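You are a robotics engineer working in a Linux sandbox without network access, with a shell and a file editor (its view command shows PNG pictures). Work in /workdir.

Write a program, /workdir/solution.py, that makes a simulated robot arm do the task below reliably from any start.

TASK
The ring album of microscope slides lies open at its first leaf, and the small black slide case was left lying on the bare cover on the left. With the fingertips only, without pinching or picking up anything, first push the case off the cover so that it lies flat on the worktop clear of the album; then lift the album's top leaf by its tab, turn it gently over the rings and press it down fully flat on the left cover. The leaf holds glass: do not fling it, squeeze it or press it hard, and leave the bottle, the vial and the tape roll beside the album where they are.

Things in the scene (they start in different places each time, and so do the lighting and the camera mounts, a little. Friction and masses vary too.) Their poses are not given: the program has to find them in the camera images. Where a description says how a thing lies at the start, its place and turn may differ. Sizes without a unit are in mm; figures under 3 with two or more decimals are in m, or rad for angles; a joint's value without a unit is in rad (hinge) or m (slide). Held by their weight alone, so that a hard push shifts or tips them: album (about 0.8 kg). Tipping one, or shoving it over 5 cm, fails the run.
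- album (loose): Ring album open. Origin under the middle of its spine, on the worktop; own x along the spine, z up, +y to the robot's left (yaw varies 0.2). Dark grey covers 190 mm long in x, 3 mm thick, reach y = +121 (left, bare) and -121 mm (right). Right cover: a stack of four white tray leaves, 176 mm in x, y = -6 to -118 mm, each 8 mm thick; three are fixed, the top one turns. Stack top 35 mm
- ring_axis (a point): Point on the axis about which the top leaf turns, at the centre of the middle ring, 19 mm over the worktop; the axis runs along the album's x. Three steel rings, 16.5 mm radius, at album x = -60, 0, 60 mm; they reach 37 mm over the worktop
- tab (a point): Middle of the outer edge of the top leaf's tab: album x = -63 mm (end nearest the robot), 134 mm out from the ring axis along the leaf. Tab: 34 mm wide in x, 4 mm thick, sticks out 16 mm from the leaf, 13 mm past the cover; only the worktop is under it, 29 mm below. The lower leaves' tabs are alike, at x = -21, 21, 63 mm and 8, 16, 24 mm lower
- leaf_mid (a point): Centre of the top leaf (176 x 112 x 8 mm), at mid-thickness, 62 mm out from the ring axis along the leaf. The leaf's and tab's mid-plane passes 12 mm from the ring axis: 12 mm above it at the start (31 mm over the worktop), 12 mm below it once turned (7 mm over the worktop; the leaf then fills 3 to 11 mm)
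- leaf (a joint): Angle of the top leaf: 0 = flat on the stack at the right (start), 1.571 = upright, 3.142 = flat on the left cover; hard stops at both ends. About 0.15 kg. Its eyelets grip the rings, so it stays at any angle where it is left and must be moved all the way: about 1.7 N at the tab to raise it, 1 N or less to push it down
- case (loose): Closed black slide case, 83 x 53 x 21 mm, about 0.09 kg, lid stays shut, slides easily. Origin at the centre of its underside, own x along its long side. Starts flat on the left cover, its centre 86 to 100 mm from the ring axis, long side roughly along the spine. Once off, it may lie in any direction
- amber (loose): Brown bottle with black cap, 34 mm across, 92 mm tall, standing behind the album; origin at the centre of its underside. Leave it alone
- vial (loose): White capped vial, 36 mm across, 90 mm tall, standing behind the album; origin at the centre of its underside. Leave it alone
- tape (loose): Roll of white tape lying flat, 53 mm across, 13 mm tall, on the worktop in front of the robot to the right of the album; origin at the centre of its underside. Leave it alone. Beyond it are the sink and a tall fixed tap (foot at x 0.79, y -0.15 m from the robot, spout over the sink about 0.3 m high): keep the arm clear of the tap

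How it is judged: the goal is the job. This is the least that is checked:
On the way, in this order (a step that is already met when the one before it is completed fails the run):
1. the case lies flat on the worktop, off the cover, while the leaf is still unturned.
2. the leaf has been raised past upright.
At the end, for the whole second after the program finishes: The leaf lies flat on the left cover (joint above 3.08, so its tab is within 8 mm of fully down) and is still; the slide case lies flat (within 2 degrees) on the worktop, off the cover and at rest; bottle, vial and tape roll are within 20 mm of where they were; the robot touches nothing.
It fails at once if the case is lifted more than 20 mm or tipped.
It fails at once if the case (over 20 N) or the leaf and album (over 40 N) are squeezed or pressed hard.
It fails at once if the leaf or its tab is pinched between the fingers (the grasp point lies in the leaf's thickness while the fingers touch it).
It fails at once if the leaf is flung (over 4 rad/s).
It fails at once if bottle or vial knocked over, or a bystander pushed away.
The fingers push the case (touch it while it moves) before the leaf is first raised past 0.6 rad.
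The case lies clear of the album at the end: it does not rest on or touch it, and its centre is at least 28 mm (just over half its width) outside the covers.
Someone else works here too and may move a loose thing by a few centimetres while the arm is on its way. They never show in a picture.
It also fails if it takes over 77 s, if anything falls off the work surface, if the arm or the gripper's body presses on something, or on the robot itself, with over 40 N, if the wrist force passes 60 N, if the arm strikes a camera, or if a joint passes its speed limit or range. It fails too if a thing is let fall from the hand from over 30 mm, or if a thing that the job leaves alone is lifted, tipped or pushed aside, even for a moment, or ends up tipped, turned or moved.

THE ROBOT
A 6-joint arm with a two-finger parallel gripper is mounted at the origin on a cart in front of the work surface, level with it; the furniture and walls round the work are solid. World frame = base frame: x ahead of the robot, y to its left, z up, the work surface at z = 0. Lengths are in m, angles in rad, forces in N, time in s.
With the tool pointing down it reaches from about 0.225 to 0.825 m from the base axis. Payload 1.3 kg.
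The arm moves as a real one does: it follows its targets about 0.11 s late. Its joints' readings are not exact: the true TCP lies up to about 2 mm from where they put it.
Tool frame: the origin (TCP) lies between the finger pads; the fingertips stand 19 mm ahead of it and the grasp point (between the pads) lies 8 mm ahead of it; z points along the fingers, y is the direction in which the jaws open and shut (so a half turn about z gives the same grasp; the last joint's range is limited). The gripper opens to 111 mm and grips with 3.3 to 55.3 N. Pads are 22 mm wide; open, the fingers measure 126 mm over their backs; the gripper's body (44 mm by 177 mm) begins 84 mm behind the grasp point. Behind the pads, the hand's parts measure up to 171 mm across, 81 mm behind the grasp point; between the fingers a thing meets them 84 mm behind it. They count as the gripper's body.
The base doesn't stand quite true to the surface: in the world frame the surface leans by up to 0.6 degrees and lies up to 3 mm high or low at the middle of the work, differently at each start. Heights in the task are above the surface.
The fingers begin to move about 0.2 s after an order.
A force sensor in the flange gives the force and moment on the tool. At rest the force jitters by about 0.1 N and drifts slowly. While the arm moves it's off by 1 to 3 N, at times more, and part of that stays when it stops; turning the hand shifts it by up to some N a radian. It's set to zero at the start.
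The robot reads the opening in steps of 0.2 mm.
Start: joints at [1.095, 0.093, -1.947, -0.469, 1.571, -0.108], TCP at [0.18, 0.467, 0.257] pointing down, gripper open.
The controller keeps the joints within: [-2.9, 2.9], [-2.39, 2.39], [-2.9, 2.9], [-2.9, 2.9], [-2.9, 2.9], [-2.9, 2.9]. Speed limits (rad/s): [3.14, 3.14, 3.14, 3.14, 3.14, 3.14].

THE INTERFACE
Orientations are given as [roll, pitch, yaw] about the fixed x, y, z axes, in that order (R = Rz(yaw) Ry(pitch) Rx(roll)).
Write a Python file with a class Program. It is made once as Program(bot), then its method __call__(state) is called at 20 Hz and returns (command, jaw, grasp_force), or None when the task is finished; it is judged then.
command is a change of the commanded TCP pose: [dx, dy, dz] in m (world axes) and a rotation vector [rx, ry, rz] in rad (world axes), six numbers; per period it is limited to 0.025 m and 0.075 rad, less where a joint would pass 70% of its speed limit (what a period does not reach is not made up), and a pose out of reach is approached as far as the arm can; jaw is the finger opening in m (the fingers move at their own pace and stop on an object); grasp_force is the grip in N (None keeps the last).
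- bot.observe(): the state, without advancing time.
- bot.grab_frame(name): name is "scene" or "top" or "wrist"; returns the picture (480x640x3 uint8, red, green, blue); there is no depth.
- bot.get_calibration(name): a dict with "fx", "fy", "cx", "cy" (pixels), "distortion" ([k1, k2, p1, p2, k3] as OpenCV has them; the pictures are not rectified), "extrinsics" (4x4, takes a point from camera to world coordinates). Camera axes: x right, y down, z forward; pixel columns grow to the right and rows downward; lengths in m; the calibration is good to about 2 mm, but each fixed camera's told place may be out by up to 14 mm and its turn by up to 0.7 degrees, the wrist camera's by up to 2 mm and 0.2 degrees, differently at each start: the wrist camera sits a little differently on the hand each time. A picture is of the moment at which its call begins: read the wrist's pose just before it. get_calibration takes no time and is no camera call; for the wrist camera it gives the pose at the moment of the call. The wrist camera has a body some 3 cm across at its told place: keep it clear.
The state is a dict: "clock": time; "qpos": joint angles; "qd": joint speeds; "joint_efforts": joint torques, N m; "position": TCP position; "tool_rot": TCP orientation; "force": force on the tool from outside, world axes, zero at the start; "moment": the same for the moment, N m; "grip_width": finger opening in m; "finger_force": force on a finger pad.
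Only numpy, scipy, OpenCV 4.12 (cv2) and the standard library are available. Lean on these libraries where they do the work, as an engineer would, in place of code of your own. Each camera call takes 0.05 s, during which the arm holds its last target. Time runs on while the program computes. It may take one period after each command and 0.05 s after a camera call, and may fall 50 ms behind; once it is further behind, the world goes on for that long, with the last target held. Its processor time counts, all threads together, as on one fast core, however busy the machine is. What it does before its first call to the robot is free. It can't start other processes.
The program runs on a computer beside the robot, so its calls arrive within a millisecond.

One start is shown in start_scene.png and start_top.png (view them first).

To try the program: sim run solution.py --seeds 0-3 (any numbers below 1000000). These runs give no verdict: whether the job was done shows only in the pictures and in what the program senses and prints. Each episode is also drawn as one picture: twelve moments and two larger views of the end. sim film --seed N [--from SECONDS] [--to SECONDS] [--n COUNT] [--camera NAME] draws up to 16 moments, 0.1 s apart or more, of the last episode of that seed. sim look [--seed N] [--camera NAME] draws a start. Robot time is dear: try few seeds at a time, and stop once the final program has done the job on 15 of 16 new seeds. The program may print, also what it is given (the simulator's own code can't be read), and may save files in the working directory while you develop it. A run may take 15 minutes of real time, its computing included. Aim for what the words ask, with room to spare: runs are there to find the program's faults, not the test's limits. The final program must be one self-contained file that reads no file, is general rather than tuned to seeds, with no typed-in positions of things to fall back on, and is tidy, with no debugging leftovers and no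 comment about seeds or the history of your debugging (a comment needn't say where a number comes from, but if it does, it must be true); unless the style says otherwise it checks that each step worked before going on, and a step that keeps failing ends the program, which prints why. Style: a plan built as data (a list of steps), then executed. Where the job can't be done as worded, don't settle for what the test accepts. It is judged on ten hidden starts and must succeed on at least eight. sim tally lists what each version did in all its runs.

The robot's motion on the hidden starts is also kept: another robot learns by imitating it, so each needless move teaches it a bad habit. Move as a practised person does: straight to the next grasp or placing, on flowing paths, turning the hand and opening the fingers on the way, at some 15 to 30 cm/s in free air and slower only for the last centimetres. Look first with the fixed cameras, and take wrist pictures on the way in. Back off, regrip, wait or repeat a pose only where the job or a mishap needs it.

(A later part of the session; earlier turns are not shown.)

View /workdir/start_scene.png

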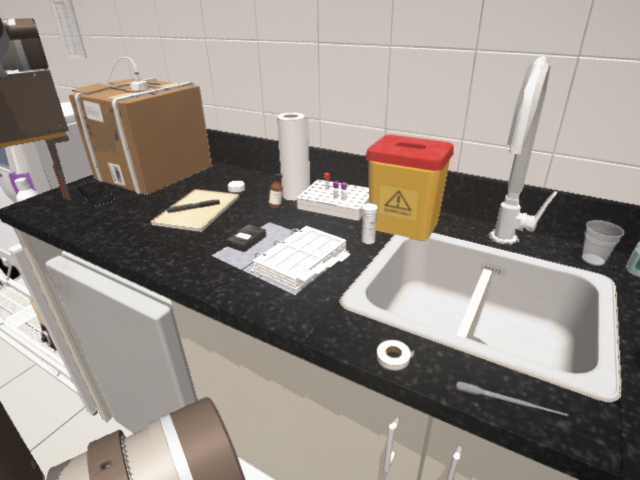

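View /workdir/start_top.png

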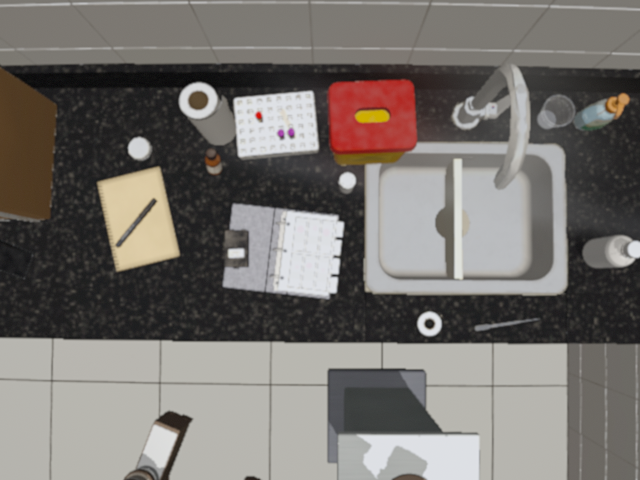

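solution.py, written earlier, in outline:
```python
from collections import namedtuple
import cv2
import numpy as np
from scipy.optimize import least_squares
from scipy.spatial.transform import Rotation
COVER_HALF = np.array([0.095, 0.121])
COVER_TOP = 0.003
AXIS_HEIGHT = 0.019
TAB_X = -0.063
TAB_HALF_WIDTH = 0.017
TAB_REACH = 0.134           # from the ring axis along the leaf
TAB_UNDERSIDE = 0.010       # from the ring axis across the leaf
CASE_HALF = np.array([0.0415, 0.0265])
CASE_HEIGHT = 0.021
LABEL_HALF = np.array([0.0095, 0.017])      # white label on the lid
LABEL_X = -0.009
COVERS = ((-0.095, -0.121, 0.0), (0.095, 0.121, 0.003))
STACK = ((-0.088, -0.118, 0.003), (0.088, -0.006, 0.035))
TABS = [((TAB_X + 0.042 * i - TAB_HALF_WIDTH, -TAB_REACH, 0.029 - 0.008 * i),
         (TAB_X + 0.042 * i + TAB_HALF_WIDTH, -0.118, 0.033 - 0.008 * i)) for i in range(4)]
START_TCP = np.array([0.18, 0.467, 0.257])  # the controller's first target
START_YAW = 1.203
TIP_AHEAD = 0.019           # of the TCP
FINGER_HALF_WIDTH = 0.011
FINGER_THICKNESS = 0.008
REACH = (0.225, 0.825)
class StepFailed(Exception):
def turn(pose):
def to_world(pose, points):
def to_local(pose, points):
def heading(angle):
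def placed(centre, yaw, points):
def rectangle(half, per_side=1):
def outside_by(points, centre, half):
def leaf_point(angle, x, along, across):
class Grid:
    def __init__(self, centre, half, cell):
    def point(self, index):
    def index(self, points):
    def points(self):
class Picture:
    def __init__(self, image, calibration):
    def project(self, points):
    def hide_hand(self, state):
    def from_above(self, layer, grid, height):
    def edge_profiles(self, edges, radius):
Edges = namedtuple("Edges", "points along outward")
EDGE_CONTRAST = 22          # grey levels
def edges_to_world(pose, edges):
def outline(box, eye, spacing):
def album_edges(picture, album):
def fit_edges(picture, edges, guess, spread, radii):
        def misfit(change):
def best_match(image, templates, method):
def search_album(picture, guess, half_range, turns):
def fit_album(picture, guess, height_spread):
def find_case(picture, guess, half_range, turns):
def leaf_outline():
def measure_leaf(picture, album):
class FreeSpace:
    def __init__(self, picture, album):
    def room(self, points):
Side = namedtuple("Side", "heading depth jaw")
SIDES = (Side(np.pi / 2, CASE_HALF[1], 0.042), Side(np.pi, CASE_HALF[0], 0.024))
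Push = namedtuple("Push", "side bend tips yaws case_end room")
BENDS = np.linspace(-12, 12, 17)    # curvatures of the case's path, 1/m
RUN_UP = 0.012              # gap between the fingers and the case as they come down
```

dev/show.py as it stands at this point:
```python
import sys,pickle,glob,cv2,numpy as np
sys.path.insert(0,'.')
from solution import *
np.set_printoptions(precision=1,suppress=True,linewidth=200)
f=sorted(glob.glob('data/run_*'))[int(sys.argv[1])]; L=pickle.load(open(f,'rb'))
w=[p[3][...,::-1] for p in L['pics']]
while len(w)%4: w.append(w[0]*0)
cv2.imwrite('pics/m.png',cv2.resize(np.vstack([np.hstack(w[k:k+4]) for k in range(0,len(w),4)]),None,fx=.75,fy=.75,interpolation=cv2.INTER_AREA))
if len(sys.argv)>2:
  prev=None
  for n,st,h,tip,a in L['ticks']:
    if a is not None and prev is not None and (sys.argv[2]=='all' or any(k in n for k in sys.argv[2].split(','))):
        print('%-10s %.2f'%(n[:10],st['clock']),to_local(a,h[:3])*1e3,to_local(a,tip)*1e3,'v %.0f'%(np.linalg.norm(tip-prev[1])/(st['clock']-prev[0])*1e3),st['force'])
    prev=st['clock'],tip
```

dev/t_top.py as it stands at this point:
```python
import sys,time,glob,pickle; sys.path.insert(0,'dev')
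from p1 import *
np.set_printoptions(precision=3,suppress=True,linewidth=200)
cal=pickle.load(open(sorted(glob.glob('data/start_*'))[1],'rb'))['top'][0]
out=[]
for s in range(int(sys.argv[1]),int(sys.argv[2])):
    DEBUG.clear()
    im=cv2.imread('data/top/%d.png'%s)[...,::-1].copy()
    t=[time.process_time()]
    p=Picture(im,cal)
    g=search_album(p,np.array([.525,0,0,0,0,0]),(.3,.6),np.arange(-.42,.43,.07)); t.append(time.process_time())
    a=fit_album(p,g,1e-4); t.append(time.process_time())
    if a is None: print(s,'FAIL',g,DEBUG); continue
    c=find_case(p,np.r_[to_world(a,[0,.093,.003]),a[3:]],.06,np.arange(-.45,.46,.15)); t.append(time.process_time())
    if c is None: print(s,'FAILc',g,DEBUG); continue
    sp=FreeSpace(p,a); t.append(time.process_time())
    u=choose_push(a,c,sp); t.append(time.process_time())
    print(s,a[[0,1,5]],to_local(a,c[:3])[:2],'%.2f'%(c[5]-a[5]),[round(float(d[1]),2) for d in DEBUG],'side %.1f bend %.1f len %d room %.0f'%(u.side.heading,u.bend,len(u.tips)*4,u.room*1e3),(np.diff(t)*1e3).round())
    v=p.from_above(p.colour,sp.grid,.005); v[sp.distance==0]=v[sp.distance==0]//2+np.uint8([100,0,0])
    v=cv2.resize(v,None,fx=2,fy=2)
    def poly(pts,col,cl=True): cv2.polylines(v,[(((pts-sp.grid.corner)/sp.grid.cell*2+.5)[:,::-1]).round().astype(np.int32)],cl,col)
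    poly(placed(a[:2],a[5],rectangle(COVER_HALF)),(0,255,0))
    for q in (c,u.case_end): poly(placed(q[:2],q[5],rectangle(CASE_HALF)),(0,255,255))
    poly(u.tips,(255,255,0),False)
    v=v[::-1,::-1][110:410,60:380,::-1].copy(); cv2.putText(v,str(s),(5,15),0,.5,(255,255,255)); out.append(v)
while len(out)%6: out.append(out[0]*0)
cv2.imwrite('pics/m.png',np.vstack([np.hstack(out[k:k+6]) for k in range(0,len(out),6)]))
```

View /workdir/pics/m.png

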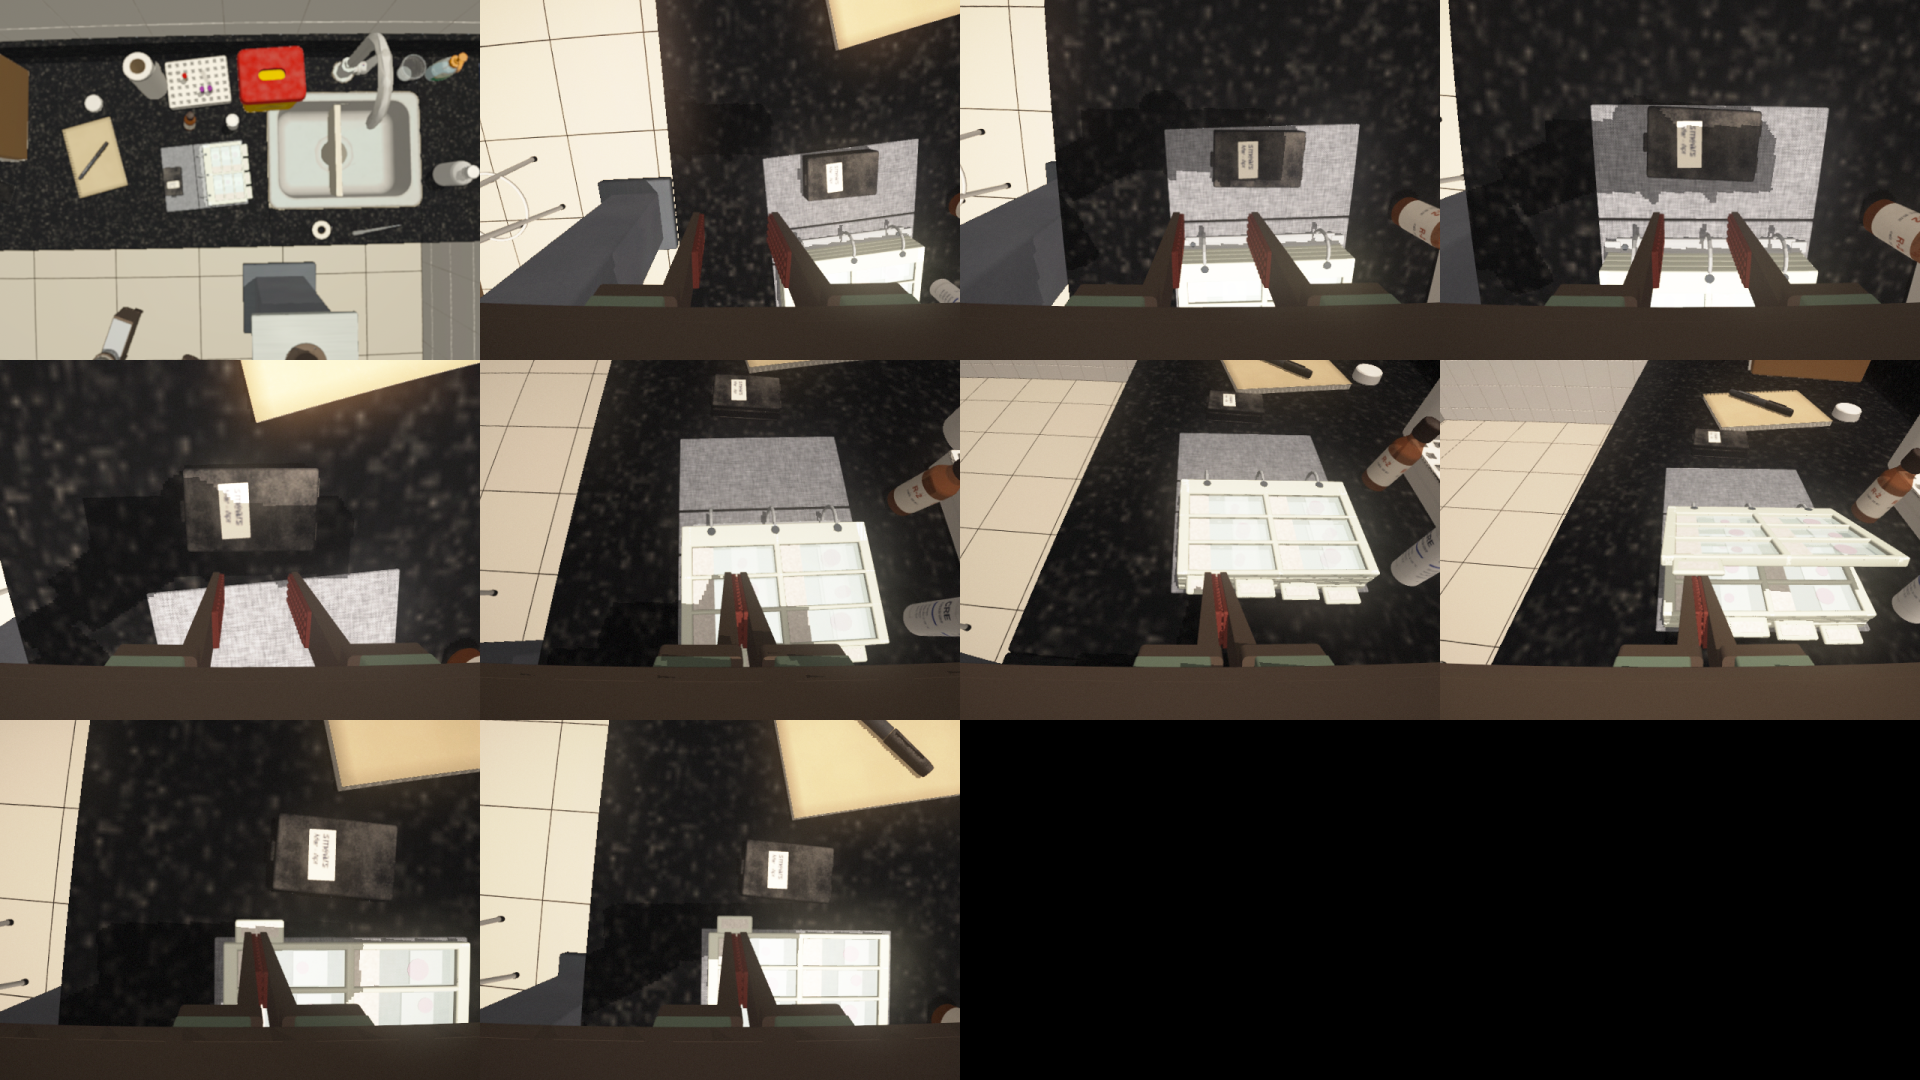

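```bash
cd /workdir; cat > dev/a.py <<'E'
import sys,pickle,glob,cv2,numpy as np
sys.path.insert(0,'.')
from solution import *
np.set_printoptions(precision=4,suppress=True,linewidth=200)
L=pickle.load(open(sorted(glob.glob('data/run_*'))[0],'rb'))
log,pics=pickle.load(open(sorted(glob.glob('data/ex_*'))[-1],'rb'))
out=[]
for (n,st,cal,im),a in ((L['pics'][3][:4],L['pics'][4][4]),([p for p in pics if p[0]=='wrist'][2],np.array([0.536,0.3711,0.0008,0,0,-0.151]))):
    p=Picture(im,cal)
    xs,ys=np.meshgrid(np.arange(-.11,.11,.00025),np.arange(.06,-.03,-.00025))
    P=to_world(a,np.dstack([xs,ys,0*xs+.003]))
    r=cv2.remap(p.colour,p.project(P).astype(np.float32),None,cv2.INTER_LINEAR)
    for y in range(-20,60,10): cv2.putText(r,'-%d'%y,(0,int((60-y)*4)+4),0,.4,(255,0,0))
    out.append(r[...,::-1])
    g=r[:,500:640].mean((1,2)); k=g[60:170].argmin()+60; print('groove',60-k/4,g[k-8:k+9].round())
left=np.vstack(out)
f=[]
for fn in sorted(glob.glob('data/start_*')):
    d=pickle.load(open(fn,'rb')); cal,im=d['wrist']; st=d['state']
    T=np.eye(4);T[:3,:3]=Rotation.from_euler('xyz',st['tool_rot']).as_matrix();T[:3,3]=st['position']
    print((np.linalg.inv(T)@cal['extrinsics'])[:3],cal['fx'],cal['cx'],cal['cy'])
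    f.append(cv2.resize(im[250:430,100:600],None,fx=2,fy=2)[...,::-1])
cv2.imwrite('pics/m.png',np.hstack([left[:720],np.vstack(f)]))
E
python3 dev/a.py
```

View /workdir/pics/m.png

```text
groove 24.5 [135. 126. 116. 104.  91.  79.  73.  69.  67.  69.  74.  79.  87.  96. 104. 111. 117.]
groove 24.75 [117. 100.  84.  67.  52.  41.  34.  30.  29.  33.  41.  53.  68.  85. 103. 118. 129.]
[[-0.0014 -0.9648 -0.2631  0.0722]
 [ 1.     -0.0014 -0.0003 -0.0117]
 [-0.0001 -0.2631  0.9648 -0.1442]] 354.1958824011743 320.0797169464291 245.07602068522164
[[-0.0015 -0.9648 -0.263   0.0722]
 [ 1.     -0.0015 -0.0004 -0.0117]
 [-0.     -0.263   0.9648 -0.1442]] 354.1958824011743 320.0797169464291 245.07602068522164
```

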